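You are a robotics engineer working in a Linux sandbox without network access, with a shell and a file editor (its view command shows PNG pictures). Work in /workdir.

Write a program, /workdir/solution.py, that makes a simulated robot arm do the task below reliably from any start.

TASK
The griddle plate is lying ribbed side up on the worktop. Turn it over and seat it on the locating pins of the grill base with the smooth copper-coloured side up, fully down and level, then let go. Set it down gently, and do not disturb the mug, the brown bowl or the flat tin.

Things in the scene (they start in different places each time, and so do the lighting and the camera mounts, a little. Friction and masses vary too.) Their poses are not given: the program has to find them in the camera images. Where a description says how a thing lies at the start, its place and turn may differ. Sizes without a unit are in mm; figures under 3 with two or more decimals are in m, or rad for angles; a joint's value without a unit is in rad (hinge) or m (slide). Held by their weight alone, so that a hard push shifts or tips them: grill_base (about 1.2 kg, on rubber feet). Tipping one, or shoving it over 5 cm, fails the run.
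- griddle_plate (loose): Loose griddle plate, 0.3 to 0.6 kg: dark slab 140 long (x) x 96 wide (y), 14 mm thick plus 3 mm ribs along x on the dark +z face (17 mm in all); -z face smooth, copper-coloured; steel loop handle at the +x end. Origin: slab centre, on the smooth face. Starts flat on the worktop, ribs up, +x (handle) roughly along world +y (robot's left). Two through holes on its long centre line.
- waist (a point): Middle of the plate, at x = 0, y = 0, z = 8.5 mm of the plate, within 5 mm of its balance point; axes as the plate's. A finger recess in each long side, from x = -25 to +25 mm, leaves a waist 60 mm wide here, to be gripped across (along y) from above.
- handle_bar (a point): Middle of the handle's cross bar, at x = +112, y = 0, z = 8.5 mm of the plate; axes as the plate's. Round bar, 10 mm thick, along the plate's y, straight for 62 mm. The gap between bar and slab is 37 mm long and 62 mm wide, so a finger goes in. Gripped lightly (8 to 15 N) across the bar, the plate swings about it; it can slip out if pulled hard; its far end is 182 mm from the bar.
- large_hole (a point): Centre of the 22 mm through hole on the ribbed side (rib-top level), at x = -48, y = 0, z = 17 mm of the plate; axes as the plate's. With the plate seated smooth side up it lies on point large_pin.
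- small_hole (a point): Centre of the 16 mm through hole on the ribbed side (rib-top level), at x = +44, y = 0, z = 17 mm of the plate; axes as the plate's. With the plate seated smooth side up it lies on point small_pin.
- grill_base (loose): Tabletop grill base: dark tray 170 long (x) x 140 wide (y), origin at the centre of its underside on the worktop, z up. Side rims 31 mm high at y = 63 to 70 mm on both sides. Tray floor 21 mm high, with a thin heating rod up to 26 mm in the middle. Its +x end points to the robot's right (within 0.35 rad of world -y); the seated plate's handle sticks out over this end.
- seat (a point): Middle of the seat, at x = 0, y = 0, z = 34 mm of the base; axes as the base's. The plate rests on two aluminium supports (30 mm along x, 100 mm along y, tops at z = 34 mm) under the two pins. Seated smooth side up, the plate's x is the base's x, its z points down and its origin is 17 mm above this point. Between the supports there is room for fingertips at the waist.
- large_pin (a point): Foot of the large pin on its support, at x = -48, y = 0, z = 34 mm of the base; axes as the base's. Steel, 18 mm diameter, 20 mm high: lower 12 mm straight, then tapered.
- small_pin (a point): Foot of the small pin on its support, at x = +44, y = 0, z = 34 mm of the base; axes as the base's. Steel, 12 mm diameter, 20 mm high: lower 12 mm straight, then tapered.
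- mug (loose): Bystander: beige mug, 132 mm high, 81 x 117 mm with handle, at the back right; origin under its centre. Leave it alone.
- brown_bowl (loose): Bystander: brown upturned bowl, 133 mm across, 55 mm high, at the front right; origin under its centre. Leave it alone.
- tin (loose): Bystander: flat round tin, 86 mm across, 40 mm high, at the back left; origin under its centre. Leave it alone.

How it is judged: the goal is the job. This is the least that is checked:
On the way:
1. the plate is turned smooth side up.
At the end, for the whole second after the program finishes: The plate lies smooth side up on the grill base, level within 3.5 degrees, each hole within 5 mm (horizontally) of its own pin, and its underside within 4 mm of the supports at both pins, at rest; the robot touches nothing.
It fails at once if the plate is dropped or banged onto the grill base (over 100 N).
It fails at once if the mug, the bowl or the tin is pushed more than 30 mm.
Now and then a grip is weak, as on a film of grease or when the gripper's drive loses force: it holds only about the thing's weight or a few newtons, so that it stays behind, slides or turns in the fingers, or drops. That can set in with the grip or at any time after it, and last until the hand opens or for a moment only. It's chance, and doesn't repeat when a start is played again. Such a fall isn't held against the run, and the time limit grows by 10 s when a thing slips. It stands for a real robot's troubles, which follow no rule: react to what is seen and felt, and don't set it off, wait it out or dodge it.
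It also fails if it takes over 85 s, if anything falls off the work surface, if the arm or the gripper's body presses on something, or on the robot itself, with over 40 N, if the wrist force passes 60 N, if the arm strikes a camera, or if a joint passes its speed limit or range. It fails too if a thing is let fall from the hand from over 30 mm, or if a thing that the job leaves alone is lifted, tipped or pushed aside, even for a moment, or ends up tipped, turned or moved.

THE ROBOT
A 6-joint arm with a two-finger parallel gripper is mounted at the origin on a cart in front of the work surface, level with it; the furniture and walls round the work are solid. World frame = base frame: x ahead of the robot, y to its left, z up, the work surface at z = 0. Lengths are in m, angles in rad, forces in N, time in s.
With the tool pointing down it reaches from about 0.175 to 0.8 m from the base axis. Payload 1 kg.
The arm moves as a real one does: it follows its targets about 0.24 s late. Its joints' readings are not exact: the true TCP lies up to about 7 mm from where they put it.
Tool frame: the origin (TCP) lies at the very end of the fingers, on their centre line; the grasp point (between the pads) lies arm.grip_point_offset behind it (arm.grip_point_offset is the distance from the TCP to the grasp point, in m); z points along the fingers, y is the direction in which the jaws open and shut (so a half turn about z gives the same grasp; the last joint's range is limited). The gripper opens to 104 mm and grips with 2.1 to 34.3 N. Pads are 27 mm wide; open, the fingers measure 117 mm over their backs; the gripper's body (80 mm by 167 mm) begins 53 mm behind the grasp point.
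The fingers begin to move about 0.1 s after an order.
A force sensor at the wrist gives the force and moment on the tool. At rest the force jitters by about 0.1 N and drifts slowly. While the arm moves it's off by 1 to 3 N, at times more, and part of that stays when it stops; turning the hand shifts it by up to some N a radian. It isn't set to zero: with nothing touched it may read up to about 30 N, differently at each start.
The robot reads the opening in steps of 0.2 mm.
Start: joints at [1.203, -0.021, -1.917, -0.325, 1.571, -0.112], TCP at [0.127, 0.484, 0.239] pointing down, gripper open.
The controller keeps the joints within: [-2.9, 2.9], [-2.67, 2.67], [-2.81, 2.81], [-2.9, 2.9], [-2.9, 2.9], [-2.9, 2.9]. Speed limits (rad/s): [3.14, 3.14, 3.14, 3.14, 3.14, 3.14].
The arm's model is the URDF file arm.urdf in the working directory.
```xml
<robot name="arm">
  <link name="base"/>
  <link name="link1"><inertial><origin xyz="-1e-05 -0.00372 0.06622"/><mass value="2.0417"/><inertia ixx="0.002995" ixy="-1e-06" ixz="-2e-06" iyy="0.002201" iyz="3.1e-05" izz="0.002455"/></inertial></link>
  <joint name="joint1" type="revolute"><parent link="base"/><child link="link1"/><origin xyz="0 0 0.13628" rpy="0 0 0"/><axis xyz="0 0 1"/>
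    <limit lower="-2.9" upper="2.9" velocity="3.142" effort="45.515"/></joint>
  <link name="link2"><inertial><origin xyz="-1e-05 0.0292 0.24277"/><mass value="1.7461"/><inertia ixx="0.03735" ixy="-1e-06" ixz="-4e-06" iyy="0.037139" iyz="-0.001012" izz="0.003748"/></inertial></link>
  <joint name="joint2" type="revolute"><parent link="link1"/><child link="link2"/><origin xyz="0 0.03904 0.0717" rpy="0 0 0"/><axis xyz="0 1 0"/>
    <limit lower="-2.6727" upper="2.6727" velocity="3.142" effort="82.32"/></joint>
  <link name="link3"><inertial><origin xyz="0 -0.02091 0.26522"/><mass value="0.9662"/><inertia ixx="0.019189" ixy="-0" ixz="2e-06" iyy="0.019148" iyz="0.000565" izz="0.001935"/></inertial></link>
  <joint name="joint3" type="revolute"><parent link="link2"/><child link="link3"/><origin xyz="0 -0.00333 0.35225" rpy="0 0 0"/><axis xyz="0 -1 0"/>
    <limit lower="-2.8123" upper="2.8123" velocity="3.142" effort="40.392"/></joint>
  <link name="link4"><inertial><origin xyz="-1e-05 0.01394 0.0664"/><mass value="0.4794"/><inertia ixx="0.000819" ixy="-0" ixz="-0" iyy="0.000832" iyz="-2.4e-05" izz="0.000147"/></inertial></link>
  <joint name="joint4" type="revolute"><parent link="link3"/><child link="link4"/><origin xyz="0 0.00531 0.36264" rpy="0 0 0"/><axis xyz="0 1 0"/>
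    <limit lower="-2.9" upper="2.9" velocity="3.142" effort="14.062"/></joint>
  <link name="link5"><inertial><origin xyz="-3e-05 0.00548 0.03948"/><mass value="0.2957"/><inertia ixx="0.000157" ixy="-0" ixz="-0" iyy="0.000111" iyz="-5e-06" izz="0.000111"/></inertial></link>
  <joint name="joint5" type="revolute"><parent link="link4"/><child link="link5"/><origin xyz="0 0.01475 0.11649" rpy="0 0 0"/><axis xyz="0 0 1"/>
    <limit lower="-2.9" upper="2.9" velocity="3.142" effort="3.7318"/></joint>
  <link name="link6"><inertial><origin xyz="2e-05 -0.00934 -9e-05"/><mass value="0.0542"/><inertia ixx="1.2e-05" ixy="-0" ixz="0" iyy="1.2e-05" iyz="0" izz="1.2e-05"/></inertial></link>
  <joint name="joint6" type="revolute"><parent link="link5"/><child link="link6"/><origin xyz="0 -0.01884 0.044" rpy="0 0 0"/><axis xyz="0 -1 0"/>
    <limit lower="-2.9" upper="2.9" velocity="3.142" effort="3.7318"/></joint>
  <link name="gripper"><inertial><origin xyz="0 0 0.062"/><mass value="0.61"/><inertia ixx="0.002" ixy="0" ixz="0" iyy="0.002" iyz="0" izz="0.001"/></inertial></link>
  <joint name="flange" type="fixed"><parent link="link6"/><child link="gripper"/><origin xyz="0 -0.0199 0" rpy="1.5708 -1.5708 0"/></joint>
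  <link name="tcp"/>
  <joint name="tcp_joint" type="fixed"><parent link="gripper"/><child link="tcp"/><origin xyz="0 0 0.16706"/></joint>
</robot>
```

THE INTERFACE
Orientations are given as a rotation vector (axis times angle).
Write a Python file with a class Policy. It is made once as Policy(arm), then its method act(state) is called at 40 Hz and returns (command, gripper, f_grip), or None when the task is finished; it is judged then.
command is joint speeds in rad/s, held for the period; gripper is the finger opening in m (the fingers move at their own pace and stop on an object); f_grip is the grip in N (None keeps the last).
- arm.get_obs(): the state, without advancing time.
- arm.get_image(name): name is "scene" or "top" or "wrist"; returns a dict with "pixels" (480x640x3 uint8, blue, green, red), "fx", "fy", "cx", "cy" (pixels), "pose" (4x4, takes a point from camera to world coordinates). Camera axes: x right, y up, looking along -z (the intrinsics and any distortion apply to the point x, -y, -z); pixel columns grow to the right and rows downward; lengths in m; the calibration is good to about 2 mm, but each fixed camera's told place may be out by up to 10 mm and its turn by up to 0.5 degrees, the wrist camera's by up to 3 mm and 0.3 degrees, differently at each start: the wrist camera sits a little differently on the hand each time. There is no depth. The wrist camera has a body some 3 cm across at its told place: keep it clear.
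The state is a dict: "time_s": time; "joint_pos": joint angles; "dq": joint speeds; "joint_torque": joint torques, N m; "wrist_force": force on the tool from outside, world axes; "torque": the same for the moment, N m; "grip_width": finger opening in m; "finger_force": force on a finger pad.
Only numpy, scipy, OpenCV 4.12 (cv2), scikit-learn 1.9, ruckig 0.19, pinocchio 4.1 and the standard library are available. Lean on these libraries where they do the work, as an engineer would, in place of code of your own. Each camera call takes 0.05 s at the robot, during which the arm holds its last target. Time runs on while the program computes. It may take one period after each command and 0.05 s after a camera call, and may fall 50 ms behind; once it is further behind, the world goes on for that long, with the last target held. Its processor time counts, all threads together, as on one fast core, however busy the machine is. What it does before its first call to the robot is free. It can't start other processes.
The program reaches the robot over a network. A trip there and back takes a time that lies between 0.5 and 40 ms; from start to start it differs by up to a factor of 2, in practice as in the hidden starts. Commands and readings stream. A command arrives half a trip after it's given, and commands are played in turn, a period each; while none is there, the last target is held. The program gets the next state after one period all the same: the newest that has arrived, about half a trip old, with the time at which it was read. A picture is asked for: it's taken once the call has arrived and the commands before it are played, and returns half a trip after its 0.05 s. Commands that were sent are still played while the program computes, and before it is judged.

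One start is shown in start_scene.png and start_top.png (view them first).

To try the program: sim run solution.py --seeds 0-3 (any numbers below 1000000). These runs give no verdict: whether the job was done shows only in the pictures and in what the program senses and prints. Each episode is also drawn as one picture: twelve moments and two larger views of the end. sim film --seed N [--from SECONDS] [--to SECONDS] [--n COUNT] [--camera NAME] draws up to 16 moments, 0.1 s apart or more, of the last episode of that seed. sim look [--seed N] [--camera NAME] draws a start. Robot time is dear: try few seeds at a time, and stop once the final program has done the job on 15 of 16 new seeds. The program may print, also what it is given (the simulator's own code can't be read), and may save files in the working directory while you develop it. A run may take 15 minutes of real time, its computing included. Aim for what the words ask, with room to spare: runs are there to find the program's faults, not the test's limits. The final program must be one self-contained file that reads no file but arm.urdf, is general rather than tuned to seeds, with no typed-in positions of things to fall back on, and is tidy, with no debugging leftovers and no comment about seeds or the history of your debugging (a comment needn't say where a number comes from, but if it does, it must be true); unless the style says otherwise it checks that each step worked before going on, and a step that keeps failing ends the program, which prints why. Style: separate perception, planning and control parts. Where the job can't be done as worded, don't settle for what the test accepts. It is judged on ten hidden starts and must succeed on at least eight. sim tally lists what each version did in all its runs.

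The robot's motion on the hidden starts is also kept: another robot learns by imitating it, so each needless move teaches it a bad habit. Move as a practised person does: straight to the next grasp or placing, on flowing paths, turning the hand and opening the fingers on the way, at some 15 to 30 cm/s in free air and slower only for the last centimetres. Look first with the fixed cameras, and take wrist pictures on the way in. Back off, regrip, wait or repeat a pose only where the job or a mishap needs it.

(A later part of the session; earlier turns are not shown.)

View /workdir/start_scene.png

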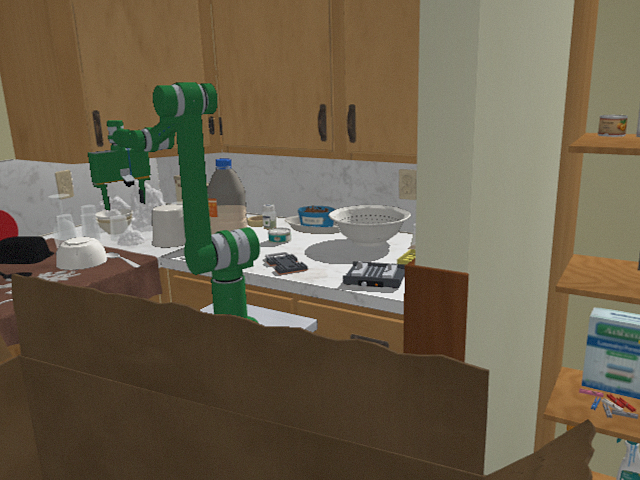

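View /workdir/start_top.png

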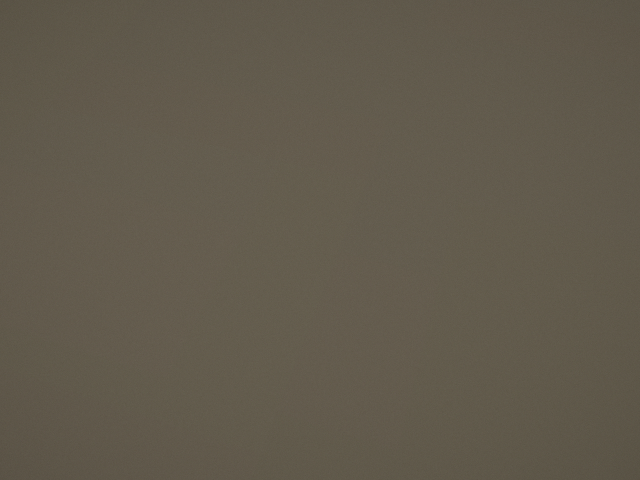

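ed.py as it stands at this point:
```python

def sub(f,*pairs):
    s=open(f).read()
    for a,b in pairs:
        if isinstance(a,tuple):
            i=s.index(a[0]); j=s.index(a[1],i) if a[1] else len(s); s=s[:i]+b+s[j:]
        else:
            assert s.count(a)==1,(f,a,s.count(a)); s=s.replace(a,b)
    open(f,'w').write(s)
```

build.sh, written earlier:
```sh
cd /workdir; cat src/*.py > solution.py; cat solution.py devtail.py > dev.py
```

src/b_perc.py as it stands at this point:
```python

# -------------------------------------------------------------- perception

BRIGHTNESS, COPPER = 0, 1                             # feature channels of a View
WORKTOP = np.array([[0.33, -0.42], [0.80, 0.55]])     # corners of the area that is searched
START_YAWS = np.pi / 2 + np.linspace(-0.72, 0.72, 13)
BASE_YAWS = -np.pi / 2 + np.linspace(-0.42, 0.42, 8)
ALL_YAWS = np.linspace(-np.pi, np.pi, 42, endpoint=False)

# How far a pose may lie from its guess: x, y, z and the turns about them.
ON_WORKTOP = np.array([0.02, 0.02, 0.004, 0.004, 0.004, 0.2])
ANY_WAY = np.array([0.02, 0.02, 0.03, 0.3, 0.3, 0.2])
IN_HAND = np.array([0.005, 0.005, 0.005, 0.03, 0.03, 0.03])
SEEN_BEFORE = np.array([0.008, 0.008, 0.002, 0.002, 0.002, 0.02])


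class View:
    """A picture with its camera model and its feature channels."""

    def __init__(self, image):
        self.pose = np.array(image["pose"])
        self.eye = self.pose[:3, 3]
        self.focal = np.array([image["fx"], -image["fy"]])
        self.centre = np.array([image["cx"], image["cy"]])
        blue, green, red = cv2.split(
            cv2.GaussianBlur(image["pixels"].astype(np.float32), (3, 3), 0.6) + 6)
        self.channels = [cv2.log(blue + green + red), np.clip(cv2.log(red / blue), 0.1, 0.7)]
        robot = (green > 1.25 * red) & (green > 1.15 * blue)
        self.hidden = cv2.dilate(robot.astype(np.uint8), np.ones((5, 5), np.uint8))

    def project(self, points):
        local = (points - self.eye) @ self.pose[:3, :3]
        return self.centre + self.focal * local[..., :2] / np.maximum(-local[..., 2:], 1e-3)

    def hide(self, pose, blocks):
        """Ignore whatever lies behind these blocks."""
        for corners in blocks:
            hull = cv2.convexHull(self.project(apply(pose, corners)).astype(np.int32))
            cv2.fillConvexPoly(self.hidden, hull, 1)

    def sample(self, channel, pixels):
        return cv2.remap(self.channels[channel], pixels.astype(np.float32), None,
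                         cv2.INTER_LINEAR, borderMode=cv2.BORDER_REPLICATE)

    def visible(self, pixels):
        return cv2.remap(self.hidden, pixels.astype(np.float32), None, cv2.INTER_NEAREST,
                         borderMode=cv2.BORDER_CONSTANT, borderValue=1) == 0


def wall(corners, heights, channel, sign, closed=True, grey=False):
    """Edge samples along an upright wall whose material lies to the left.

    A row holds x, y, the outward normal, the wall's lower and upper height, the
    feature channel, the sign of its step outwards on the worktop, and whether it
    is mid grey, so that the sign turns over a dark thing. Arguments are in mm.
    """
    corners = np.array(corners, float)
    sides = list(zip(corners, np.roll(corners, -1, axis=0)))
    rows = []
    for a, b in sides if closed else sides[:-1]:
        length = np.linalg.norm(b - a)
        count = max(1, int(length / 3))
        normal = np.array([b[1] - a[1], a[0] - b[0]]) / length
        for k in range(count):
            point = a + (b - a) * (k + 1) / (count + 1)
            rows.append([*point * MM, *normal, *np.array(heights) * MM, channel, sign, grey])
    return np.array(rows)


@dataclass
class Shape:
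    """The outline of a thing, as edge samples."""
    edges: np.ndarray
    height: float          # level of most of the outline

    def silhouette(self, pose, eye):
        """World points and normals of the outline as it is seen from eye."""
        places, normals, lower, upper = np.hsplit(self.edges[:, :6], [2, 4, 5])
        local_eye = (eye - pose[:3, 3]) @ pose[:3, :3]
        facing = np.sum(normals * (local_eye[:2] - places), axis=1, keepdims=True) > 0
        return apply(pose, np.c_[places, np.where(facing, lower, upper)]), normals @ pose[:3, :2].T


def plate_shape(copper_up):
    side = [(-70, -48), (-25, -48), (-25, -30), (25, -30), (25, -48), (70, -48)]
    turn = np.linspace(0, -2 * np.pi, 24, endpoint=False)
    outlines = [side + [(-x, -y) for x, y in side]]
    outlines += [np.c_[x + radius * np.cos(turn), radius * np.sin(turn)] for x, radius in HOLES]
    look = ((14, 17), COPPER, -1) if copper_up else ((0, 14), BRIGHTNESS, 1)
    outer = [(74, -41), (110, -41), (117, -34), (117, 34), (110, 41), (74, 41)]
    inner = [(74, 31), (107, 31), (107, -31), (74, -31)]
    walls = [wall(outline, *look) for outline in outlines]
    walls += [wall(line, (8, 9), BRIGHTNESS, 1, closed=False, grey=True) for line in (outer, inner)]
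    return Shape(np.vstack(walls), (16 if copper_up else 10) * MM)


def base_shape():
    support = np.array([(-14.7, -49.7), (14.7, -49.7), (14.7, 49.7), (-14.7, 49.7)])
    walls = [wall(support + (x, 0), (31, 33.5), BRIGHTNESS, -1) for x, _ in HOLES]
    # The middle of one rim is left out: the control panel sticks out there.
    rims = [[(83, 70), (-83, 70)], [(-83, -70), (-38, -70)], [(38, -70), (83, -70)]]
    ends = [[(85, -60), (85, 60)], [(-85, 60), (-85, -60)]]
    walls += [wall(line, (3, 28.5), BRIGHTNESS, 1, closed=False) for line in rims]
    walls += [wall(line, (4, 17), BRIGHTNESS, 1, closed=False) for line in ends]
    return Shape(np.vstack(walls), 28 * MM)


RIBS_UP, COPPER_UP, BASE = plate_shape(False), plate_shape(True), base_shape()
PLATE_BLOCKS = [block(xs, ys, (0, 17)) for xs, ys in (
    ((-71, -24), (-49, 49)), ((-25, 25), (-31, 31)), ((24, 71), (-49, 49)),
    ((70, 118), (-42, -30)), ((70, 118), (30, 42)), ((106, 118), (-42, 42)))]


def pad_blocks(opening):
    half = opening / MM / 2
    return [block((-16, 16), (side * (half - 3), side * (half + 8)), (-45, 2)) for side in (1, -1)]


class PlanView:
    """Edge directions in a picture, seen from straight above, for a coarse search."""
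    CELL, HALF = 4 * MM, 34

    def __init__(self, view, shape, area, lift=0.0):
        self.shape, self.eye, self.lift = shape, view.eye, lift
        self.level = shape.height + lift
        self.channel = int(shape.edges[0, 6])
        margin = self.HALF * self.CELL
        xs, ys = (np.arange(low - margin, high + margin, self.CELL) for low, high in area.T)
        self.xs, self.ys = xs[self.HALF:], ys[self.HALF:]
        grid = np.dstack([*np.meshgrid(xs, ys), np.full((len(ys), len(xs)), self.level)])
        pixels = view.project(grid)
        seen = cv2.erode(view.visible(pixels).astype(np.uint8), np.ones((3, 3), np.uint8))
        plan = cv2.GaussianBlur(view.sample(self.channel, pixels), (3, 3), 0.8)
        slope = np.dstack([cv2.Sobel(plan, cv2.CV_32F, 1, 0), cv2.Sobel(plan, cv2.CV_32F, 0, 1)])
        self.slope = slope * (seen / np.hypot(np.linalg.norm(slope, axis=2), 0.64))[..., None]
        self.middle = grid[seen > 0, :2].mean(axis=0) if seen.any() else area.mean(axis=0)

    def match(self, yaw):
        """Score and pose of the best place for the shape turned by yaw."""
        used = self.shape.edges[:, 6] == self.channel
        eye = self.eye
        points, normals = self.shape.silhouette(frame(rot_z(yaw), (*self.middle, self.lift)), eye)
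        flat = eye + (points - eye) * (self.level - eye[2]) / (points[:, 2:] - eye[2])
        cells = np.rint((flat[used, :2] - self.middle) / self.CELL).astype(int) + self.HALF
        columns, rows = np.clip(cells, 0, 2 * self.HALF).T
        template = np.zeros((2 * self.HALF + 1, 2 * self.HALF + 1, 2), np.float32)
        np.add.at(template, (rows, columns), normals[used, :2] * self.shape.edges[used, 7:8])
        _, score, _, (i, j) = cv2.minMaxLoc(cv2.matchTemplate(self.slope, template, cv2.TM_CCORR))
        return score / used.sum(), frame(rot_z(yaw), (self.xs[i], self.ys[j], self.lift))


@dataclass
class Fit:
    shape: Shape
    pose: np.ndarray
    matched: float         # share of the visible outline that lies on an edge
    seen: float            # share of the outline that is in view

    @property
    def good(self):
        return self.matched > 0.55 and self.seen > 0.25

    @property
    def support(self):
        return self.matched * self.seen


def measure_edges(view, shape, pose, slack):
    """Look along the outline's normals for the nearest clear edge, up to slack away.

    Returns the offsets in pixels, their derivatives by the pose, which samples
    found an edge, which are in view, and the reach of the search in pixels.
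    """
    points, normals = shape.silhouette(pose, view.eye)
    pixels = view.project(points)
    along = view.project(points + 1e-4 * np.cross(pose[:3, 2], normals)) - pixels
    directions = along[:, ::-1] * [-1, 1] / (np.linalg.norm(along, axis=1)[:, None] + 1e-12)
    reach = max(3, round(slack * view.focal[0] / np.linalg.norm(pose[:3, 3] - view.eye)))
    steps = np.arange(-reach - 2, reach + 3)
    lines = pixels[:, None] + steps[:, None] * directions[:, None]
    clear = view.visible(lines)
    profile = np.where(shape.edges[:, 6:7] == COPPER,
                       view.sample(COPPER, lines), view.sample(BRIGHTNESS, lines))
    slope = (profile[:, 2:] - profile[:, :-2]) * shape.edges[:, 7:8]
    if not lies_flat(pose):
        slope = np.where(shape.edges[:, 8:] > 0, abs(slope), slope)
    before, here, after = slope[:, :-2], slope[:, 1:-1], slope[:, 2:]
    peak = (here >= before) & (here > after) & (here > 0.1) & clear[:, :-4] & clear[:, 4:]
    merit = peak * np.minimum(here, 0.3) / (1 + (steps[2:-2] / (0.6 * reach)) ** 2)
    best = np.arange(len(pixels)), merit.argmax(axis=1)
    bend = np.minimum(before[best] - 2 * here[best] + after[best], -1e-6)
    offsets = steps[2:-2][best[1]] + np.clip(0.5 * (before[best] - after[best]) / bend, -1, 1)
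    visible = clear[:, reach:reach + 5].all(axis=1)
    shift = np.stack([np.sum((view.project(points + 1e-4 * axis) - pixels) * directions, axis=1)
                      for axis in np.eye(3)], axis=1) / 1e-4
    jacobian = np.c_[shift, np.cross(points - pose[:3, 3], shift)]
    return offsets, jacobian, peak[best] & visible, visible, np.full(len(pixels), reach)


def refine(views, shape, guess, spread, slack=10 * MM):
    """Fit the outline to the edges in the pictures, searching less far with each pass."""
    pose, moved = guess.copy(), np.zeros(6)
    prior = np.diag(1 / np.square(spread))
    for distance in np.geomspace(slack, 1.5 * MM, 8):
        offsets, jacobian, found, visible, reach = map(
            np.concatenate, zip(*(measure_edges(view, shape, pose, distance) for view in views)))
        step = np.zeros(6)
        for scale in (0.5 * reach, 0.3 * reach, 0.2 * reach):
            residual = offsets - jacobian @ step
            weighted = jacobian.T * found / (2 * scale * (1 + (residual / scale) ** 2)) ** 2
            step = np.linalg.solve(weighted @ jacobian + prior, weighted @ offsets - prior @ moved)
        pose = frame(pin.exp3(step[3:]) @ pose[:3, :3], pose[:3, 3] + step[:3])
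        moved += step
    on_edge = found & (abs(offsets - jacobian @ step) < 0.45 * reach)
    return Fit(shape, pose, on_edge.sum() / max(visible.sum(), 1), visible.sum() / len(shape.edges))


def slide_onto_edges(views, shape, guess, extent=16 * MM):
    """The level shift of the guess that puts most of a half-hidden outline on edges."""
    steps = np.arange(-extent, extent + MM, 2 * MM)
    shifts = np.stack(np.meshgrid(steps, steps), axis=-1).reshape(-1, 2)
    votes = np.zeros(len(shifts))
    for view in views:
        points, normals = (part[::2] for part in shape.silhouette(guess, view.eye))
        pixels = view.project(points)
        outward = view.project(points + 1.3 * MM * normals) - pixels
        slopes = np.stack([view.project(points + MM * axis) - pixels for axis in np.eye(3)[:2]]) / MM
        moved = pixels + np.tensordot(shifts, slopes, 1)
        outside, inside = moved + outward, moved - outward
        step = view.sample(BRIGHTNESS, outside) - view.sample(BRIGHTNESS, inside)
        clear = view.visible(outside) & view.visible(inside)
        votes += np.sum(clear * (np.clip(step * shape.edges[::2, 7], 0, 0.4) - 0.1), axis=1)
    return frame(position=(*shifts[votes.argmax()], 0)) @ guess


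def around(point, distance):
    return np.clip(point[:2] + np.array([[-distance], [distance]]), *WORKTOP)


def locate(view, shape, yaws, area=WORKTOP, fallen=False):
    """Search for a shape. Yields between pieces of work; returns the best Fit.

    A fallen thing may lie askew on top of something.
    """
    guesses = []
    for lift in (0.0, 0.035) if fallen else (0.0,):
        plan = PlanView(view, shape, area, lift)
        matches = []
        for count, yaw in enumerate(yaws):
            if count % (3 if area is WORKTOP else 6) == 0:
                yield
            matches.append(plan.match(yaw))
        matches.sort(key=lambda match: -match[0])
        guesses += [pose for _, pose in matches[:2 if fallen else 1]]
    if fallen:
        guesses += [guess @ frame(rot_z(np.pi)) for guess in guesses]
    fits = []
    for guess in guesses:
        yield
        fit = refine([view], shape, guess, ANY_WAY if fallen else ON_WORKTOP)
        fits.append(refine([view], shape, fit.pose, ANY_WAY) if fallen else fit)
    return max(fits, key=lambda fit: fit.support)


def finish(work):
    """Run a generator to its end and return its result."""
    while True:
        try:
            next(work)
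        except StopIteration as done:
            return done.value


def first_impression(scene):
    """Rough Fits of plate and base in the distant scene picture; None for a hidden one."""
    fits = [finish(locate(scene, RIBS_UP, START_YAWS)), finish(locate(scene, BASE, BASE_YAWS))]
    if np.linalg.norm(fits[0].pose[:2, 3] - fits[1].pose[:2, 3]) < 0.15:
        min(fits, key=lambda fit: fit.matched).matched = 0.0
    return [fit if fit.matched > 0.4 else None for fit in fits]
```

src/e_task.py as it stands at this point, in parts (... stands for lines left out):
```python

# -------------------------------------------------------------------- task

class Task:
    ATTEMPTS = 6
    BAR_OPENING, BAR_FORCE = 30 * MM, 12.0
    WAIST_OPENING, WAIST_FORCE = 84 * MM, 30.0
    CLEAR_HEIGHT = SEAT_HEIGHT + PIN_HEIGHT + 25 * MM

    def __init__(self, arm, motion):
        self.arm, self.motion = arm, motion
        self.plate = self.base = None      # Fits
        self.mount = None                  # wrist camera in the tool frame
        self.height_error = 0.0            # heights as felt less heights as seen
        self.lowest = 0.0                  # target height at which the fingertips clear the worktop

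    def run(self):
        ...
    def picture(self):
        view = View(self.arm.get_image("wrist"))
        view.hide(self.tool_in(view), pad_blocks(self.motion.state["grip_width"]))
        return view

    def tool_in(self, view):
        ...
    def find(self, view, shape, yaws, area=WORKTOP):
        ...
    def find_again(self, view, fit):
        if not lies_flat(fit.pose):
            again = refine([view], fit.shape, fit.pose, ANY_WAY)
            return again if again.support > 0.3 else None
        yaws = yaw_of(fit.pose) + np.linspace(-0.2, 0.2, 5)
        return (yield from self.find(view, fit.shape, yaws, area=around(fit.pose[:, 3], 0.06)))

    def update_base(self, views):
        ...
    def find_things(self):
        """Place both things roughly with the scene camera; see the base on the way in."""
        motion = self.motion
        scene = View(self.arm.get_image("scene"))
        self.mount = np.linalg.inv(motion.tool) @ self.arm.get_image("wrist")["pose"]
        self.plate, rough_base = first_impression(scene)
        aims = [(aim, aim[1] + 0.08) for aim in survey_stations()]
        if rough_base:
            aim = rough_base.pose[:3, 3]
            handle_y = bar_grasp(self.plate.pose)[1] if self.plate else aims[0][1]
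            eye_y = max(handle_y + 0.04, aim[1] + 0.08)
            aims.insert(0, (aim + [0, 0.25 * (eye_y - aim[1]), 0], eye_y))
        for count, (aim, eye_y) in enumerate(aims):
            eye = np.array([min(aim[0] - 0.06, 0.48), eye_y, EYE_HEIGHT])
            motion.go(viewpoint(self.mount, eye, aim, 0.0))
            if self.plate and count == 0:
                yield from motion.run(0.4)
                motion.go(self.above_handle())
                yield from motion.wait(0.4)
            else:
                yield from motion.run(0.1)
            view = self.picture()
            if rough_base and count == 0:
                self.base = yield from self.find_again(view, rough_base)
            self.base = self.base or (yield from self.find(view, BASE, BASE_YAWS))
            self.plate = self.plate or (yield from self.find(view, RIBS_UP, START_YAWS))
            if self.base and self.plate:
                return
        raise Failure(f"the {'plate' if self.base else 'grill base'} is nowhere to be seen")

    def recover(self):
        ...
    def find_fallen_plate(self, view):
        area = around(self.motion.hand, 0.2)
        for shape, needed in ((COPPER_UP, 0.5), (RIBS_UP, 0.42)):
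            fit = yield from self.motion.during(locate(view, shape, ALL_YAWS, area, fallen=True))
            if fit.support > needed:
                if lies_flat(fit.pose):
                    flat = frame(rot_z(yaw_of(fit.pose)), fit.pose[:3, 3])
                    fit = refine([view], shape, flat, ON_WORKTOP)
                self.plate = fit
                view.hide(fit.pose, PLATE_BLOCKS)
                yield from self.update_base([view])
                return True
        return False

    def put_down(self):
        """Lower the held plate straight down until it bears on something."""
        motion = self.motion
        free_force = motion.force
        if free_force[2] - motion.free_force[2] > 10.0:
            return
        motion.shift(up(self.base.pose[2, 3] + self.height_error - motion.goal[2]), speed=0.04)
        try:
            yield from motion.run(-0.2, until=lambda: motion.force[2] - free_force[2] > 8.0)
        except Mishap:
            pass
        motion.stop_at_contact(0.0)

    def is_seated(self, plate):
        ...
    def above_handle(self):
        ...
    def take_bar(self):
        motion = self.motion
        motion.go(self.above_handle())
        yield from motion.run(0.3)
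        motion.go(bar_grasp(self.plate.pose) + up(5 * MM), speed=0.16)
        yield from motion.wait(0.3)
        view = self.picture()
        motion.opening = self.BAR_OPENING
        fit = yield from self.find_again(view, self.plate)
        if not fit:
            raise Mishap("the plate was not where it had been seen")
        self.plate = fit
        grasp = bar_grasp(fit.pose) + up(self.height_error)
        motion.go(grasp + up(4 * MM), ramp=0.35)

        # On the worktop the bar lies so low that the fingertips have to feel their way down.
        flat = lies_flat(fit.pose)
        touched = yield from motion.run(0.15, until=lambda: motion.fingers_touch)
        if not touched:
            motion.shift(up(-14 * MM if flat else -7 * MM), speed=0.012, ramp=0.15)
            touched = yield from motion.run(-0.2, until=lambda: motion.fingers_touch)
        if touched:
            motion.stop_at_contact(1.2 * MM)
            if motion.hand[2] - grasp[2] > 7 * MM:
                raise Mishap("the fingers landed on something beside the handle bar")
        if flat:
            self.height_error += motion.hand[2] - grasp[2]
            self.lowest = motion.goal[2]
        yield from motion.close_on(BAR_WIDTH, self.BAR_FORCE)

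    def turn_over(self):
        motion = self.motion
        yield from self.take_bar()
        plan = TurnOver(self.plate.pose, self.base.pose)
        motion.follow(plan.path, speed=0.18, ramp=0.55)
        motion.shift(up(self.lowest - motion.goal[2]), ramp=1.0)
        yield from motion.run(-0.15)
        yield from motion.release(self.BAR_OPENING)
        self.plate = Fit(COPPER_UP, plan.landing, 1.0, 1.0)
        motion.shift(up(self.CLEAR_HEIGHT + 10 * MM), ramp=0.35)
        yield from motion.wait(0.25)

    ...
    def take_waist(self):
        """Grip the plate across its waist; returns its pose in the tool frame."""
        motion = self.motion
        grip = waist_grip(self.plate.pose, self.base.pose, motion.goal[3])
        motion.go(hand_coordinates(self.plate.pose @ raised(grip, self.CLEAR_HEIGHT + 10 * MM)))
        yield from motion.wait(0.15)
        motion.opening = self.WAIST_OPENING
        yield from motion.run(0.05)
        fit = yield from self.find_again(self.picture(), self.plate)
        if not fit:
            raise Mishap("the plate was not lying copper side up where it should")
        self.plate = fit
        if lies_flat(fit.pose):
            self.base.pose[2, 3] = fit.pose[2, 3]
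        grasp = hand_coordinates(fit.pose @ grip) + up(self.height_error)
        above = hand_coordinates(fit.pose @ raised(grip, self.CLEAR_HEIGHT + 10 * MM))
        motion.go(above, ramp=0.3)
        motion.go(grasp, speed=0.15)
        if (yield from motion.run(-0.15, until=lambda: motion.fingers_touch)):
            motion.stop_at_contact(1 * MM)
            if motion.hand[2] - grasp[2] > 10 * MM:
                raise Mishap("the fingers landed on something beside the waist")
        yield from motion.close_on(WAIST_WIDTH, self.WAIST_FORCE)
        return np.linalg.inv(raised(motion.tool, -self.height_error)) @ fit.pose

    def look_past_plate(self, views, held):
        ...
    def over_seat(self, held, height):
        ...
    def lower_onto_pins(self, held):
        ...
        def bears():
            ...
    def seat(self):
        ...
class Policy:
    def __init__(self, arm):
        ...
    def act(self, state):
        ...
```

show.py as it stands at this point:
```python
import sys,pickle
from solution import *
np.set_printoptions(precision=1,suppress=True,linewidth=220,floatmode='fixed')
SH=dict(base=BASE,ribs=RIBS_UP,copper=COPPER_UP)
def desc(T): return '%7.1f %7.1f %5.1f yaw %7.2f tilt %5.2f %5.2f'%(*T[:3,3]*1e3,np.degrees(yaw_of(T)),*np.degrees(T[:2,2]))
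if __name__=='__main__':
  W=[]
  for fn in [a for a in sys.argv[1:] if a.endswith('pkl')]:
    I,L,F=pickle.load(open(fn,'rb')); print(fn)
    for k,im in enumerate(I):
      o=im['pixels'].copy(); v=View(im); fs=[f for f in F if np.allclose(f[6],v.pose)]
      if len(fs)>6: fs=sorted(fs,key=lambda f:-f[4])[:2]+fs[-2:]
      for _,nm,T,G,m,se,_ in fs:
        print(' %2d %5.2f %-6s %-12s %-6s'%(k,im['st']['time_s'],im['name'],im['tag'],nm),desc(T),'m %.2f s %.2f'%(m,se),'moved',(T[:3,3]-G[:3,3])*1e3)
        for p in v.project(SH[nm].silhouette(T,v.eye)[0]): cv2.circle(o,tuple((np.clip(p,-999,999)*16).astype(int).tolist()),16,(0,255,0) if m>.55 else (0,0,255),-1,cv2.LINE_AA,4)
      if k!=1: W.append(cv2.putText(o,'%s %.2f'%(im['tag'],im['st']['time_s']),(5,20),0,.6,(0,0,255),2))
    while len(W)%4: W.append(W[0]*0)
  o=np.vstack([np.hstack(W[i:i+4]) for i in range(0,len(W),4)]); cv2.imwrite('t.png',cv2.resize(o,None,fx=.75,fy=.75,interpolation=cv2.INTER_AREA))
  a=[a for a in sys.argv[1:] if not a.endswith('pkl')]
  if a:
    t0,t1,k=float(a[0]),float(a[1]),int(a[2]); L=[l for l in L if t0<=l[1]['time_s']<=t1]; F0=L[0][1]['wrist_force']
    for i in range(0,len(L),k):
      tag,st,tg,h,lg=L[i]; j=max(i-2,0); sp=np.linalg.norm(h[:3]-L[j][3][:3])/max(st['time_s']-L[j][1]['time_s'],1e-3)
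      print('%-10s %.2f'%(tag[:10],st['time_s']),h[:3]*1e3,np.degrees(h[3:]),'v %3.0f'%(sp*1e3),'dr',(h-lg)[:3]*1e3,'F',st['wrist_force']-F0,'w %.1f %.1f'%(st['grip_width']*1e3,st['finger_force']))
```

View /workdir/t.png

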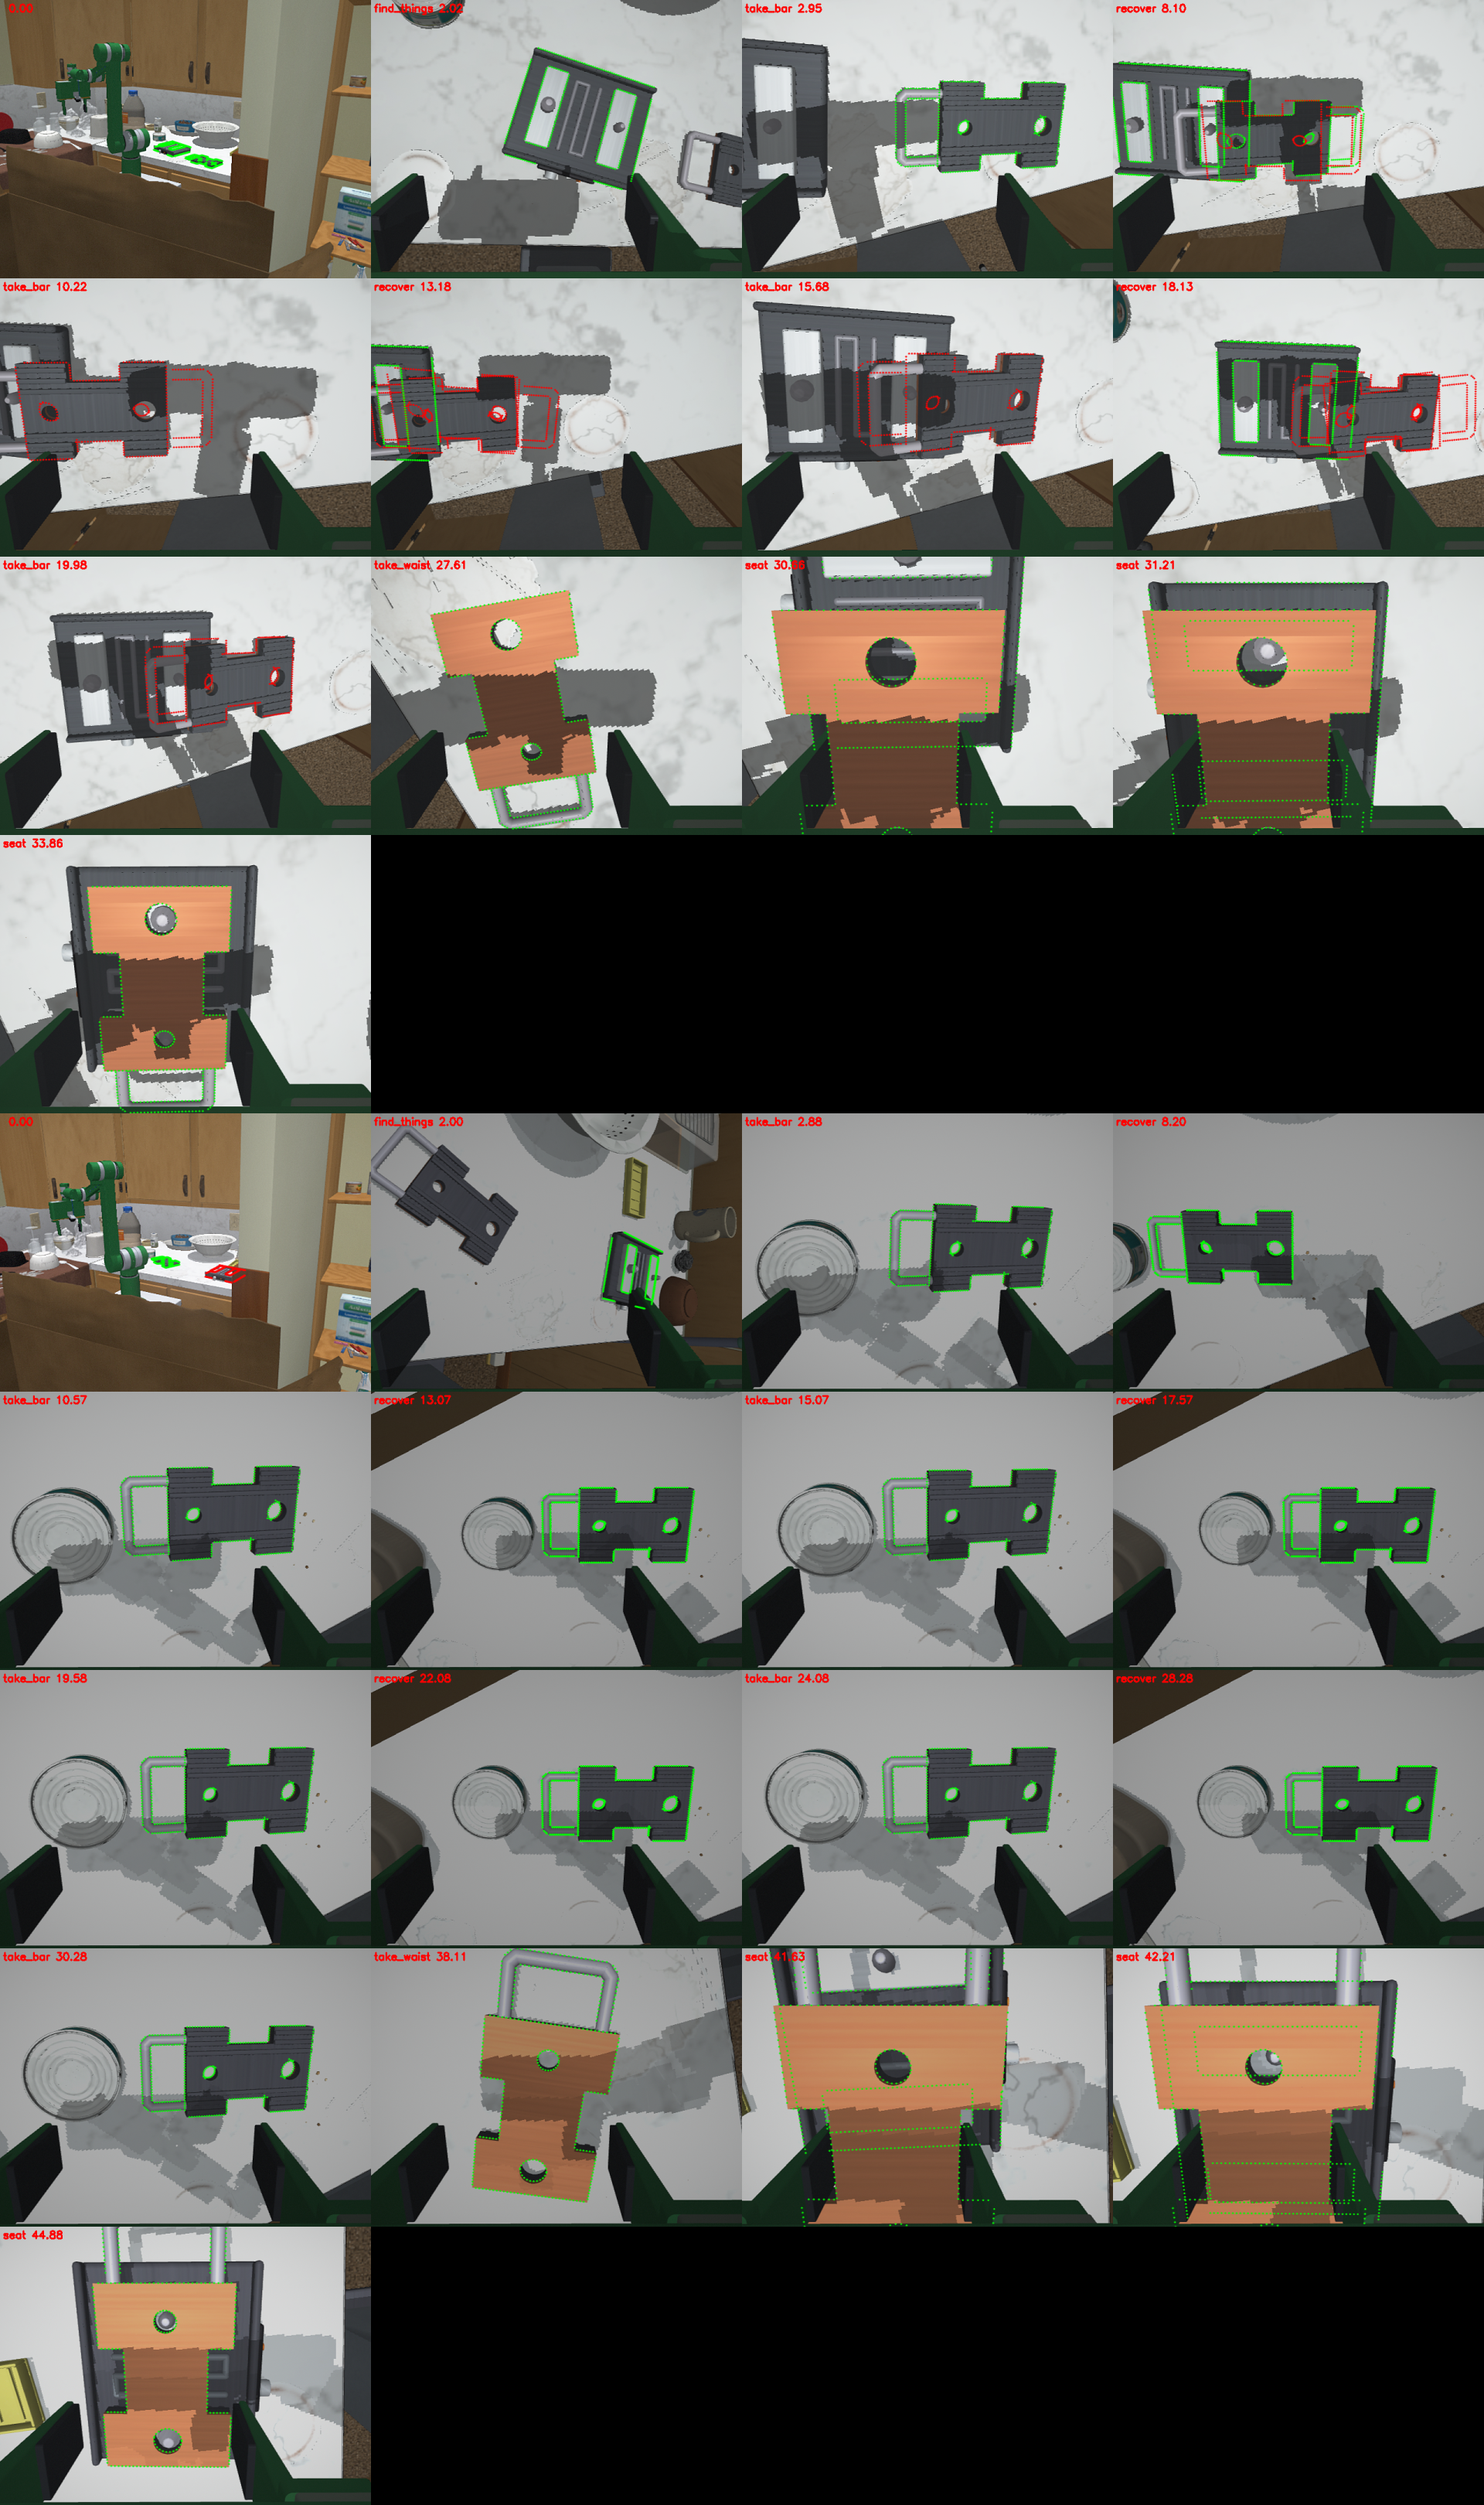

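```bash
cd /workdir; python3 - <<'E'
from ed import sub
sub('src/b_perc.py',
(('def locate(','def finish'),'''def best_matches(view, shape, yaws, area, count, lift=0.0):
    """The best coarse poses. Like the searches below, yields between pieces of work."""
    plan = PlanView(view, shape, area, lift)
    matches = []
    for number, yaw in enumerate(yaws):
        if number % (3 if area is WORKTOP else 6) == 0:
            yield
        matches.append(plan.match(yaw))
    matches.sort(key=lambda match: -match[0])
    return [pose for _, pose in matches[:count]]


def best_fit(view, shape, guesses, spread):
    fits = []
    for guess in guesses:
        yield
        fit = refine([view], shape, guess, spread)
        fits.append(refine([view], shape, fit.pose, spread, slack=5 * MM))
    return max(fits, key=lambda fit: fit.support)


def locate(view, shape, yaws, area=WORKTOP):
    """Find a thing that lies flat on the worktop."""
    guess, = yield from best_matches(view, shape, yaws, area, 1)
    yield
    return refine([view], shape, guess, ON_WORKTOP)


def locate_dropped(view, area):
    """Find the plate copper side up, turned any way and perhaps askew on the base."""
    guesses = []
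    for lift in (0.0, 0.035):
        guesses += yield from best_matches(view, COPPER_UP, ALL_YAWS, area, 2, lift)
    guesses += [guess @ frame(rot_z(np.pi)) for guess in guesses]
    return (yield from best_fit(view, COPPER_UP, guesses, ANY_WAY))


def locate_fallen_back(view, area):
    """Find the plate ribs up, its far end on the worktop and its handle perhaps on the base."""
    to_end = frame(position=(-PLATE_END, 0, 0))
    leans = [to_end @ frame(pin.exp3(np.array([0, -angle, 0]))) @ np.linalg.inv(to_end)
             for angle in np.radians([0, 7, 13, 19])]
    flat = yield from best_matches(view, RIBS_UP, START_YAWS, area, 3)
    return (yield from best_fit(view, RIBS_UP, [pose @ lean for pose in flat for lean in leans],
                                LEANING))


'''),
('IN_HAND =','LEANING = np.array([0.02, 0.02, 0.004, 0.05, 0.05, 0.2])\nIN_HAND ='))
E
sh build.sh; cat > tf.py <<'E'
from show import *
import time
O=[]
mount=np.array([[-0.0004,0.961,0.2764,0.0728],[1,0.0005,-0.0005,0.0168],[-0.0006,0.2764,-0.961,-0.1467],[0,0,0,1]])
for fn,ks in (('d/r20_581.pkl',(4,6)),('d/r24_581.pkl',(4,5,6,7,8,9)),('d/r25_648.pkl',(4,)),('d/r22_286.pkl',(6,))):
  I=pickle.load(open(fn,'rb'))[0]
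  for k in ks:
    v=View(I[k]); tool=v.pose@np.linalg.inv(mount); v.hide(tool,pad_blocks(I[k]['st']['grip_width'])); a=around(tool[:,3],.2)
    t=time.time(); f=finish(locate_fallen_back(v,a)); t=time.time()-t; c=finish(locate_dropped(v,a)); print(fn,k,desc(f.pose),'%.2f %.2f'%(f.matched,f.seen),apply(f.pose,BAR)*1e3,'%.2fs'%t,'copper %.2f'%c.support)
    o=I[k]['pixels'].copy()
    for p in v.project(RIBS_UP.silhouette(f.pose,v.eye)[0]): cv2.circle(o,tuple((p*16).astype(int).tolist()),12,(0,255,0),-1,cv2.LINE_AA,4)
    O.append(o)
cv2.imwrite('t.png',np.vstack([np.hstack(O[i:i+3]) for i in (0,3,6)]))
E
python3 tf.py
```

View /workdir/t.png

```text
d/r20_581.pkl 4   472.5    33.0  13.2 yaw   79.17 tilt -1.65 -13.99 0.77 1.00 [492.7 137.6  48.9] 0.31s copper 0.18
d/r20_581.pkl 6   473.5    30.7  15.7 yaw   79.11 tilt -3.31 -13.58 0.77 0.74 [493.6 135.3  51.3] 0.31s copper 0.08
d/r24_581.pkl 4   472.9    33.1  14.9 yaw   78.79 tilt -2.97 -14.87 0.79 0.99 [493.5 136.8  52.8] 0.21s copper 0.17
d/r24_581.pkl 5   473.0    33.7  15.7 yaw   78.96 tilt -1.83 -15.59 0.77 0.74 [493.4 137.1  54.5] 0.34s copper 0.10
d/r24_581.pkl 6   472.4    33.5  16.1 yaw   78.49 tilt -1.97 -17.33 0.76 0.75 [493.4 135.5  58.2] 0.30s copper 0.16
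d/r24_581.pkl 7   473.8    31.8  14.7 yaw   78.82 tilt -2.66 -14.70 0.72 0.98 [494.3 135.7  52.1] 0.28s copper 0.10
d/r24_581.pkl 8   474.0    31.7  14.9 yaw   78.76 tilt -2.70 -14.86 0.77 0.96 [494.7 135.5  52.6] 0.20s copper 0.15
d/r24_581.pkl 9   473.8    31.9  15.0 yaw   78.73 tilt -2.58 -14.86 0.76 1.00 [494.6 135.7  52.7] 0.23s copper 0.21
d/r25_648.pkl 4   559.1   220.0  -3.1 yaw   65.57 tilt  0.42 -0.43 0.96 0.97 [605.5 322.0   5.8] 0.34s copper 0.06
d/r22_286.pkl 6   470.6   117.3  17.1 yaw   75.04 tilt -6.75 -10.81 0.30 1.00 [497.8 221.4  49.3] 0.28s copper 0.79
```

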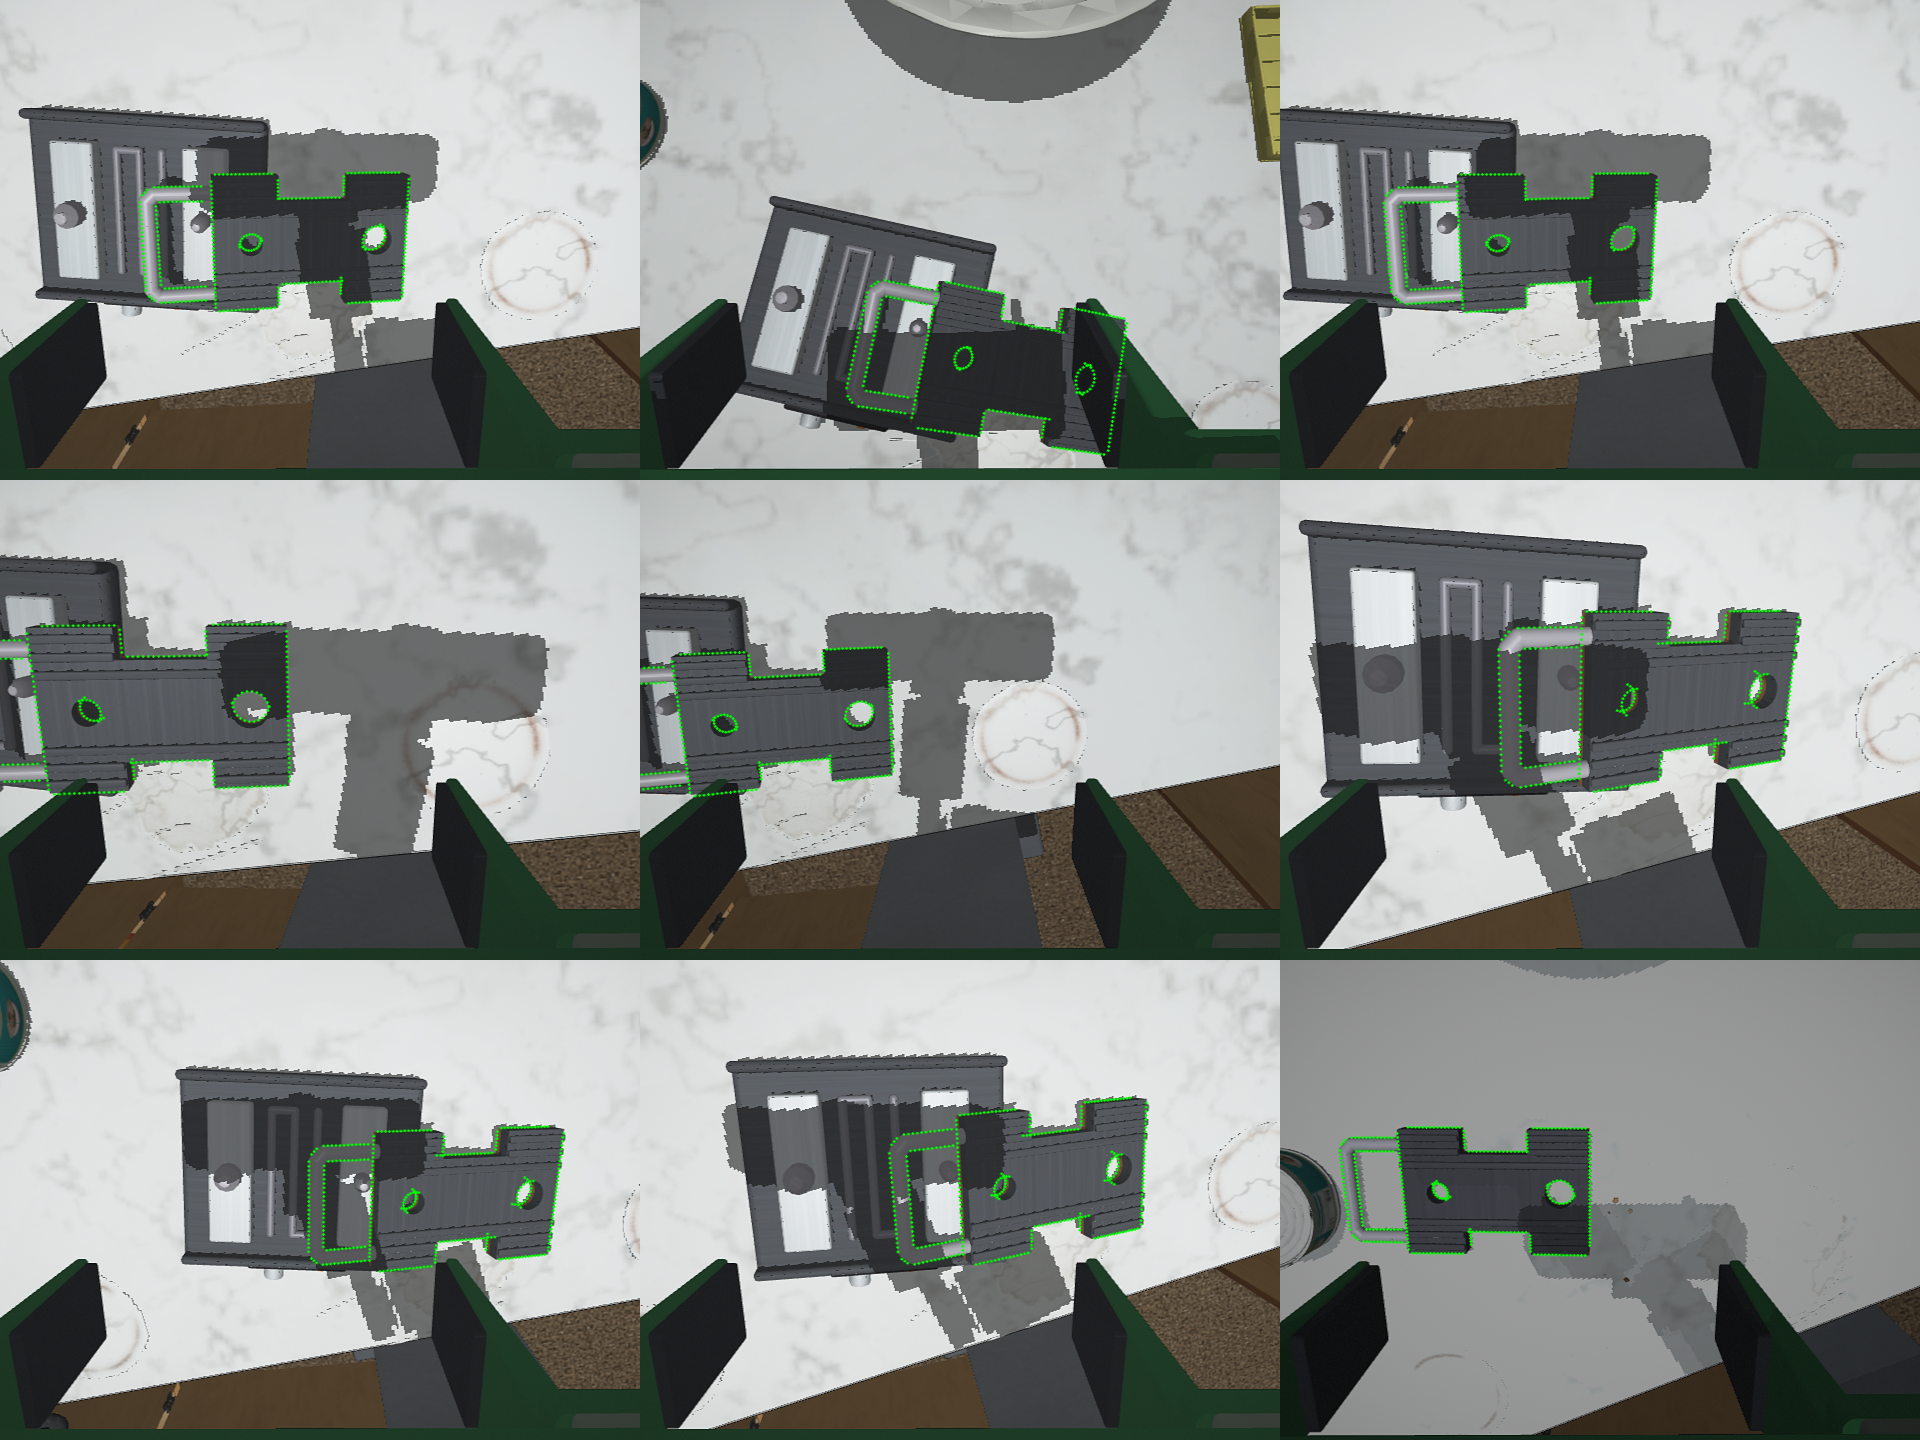

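```bash
cd /workdir; python3 - <<'E'
from ed import sub
sub('src/b_perc.py',
('''    def __init__(self, image):
        self.pose = np.array(image["pose"])''','''    def __init__(self, image, correction=np.eye(4)):
        self.pose = image["pose"] @ correction'''),
('def pad_blocks(','''def sideways_correction(view, mount):
    """Shift of the wrist camera that makes the open fingers lie evenly about the tool axis."""
    tips = []
    for first, half in zip((0, view.hidden.shape[1] // 2), np.hsplit(view.hidden, 2)):
        _, labels, stats, _ = cv2.connectedComponentsWithStats(half)
        if len(stats) < 2:
            return np.eye(4)
        rows, columns = np.nonzero(labels == 1 + stats[1:, cv2.CC_STAT_AREA].argmax())
        tip = rows <= rows.min() + 3
        pixel = np.array([first + columns[tip].mean(), rows[tip].mean()])
        ray = mount[:3, :3] @ np.r_[(pixel - view.centre) / view.focal, -1]
        tips.append(mount[:3, 3] - ray * mount[2, 3] / ray[2])
    offset = np.mean(tips, axis=0)[1]
    return frame(position=-offset * mount[1, :3]) if abs(offset) < 5 * MM else np.eye(4)


def pad_blocks('''))
sub('src/e_task.py',
('View(self.arm.get_image("wrist"))','View(self.arm.get_image("wrist"), self.correction)'),
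('''        self.mount = np.linalg.inv(motion.tool) @ self.arm.get_image("wrist")["pose"]
''','''        fingers = View(self.arm.get_image("wrist"))
        told_mount = np.linalg.inv(motion.tool) @ fingers.pose
        self.correction = sideways_correction(fingers, told_mount)
        self.mount = told_mount @ self.correction
'''),
('        self.mount = None                  # wrist camera in the tool frame\n','        self.mount = None                  # wrist camera in the tool frame\n        self.correction = None             # of the wrist camera\'s told pose\n        self.wary = False                  # a fallen plate may lie close to other things\n'),
('''            again = refine([view], fit.shape, fit.pose, ANY_WAY)
            return again if again.support > 0.3 else None''','''            again = refine([view], fit.shape, fit.pose, LEANING, slack=7 * MM)
            return again if again.good else None'''),
(('        area = around(self.motion.hand, 0.2)','    def put_down'),'''        during, area = self.motion.during, around(self.motion.hand, 0.2)
        fit = yield from during(locate_dropped(view, area))
        if fit.support < 0.5:
            fits = [(yield from during(locate_fallen_back(view, area))),
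                    (yield from during(locate(view, RIBS_UP, ALL_YAWS, area)))]
            fit = max(fits, key=lambda fit: fit.support)
        if fit.support < 0.5:
            return False
        if lies_flat(fit.pose):
            flat = frame(rot_z(yaw_of(fit.pose)), fit.pose[:3, 3])
            fit = refine([view], fit.shape, flat, ON_WORKTOP)
        self.wary = self.wary or np.linalg.norm((fit.pose - self.plate.pose)[:3, 3]) > 10 * MM
        self.plate = fit
        view.hide(fit.pose, PLATE_BLOCKS)
        yield from self.update_base([view])
        return True

'''),
('''        motion.go(bar_grasp(self.plate.pose) + up(5 * MM), speed=0.16)
''','''        clearance = 45 * MM if self.wary else 4 * MM
        motion.go(bar_grasp(self.plate.pose) + up(clearance), speed=0.16)
'''),
('''        motion.opening = self.BAR_OPENING
        fit''','''        motion.opening = self.NARROW_OPENING if self.wary else self.BAR_OPENING
        fit'''),
('''        motion.go(grasp + up(4 * MM), ramp=0.35)
''','''        motion.go(grasp + up(clearance), ramp=0.35)
        if self.wary:
            yield from motion.run(0.2)
            motion.go(grasp + up(4 * MM), speed=0.035, ramp=0.2)
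'''),
('BAR_OPENING, BAR_FORCE = 30 * MM, 12.0','BAR_OPENING, NARROW_OPENING, BAR_FORCE = 28 * MM, 20 * MM, 12.0'),
('motion.go(grasp, speed=0.15)','motion.go(grasp, speed=0.05 if self.wary else 0.15)'),
('        yield from self.take_bar()\n','        yield from self.take_bar()\n        self.wary = False\n'))
sub('show.py',("np.allclose(f[6],v.pose)]","np.allclose(f[6][:3,:3],v.pose[:3,:3],atol=1e-9) and np.allclose(f[6],v.pose,atol=.006)]\n      if fs: v.pose=fs[0][6]; v.eye=v.pose[:3,3]"))
E
sh build.sh; python3 - <<'E'
from show import *
import glob
K=Kinematics(); seen=set()
for fn in sorted(glob.glob('d/r*.pkl')):
    if fn.split('_')[1] in seen: continue
    seen.add(fn.split('_')[1])
    I,L,F=pickle.load(open(fn,'rb')); v=View(I[1]); m=np.linalg.inv(K.forward(I[1]['st']['joint_pos']))@v.pose
    c=sideways_correction(v,m); C=[f for f in F if f[1]=='copper' and f[5]<.45 and f[4]>.85]
    print(fn,'corr y',((m@c)[1,3]-m[1,3])*1e3,'held plate y in tool',[round((m@np.linalg.inv(f[6])@f[2])[1,3]*1e3,1) for f in C[:2]])
E
```

```text
d/r10_47.pkl corr y -0.2800558764534805 held plate y in tool [np.float64(0.4), np.float64(0.4)]
d/r11_286.pkl corr y -0.6112826398881437 held plate y in tool [np.float64(0.3), np.float64(0.5)]
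d/r12_1442.pkl corr y 0.036402820146122505 held plate y in tool [np.float64(-0.1), np.float64(0.0)]
d/r13_344.pkl corr y 0.0 held plate y in tool [np.float64(-1.1), np.float64(-1.1)]
d/r14_648.pkl corr y -0.30922605235658013 held plate y in tool [np.float64(0.9), np.float64(0.9)]
d/r15_23.pkl corr y 0.0 held plate y in tool [np.float64(-0.9), np.float64(-1.0)]
d/r16_643.pkl corr y -0.8407435455798917 held plate y in tool [np.float64(1.0), np.float64(1.0)]
d/r18_303.pkl corr y -1.1873590619168386 held plate y in tool [np.float64(1.2), np.float64(1.4)]
d/r20_581.pkl corr y 0.0 held plate y in tool []
d/r26_186.pkl corr y 0.0 held plate y in tool [np.float64(-2.3), np.float64(-2.3)]
d/r27_637.pkl corr y -0.353910102157292 held plate y in tool [np.float64(0.9), np.float64(0.9)]
```

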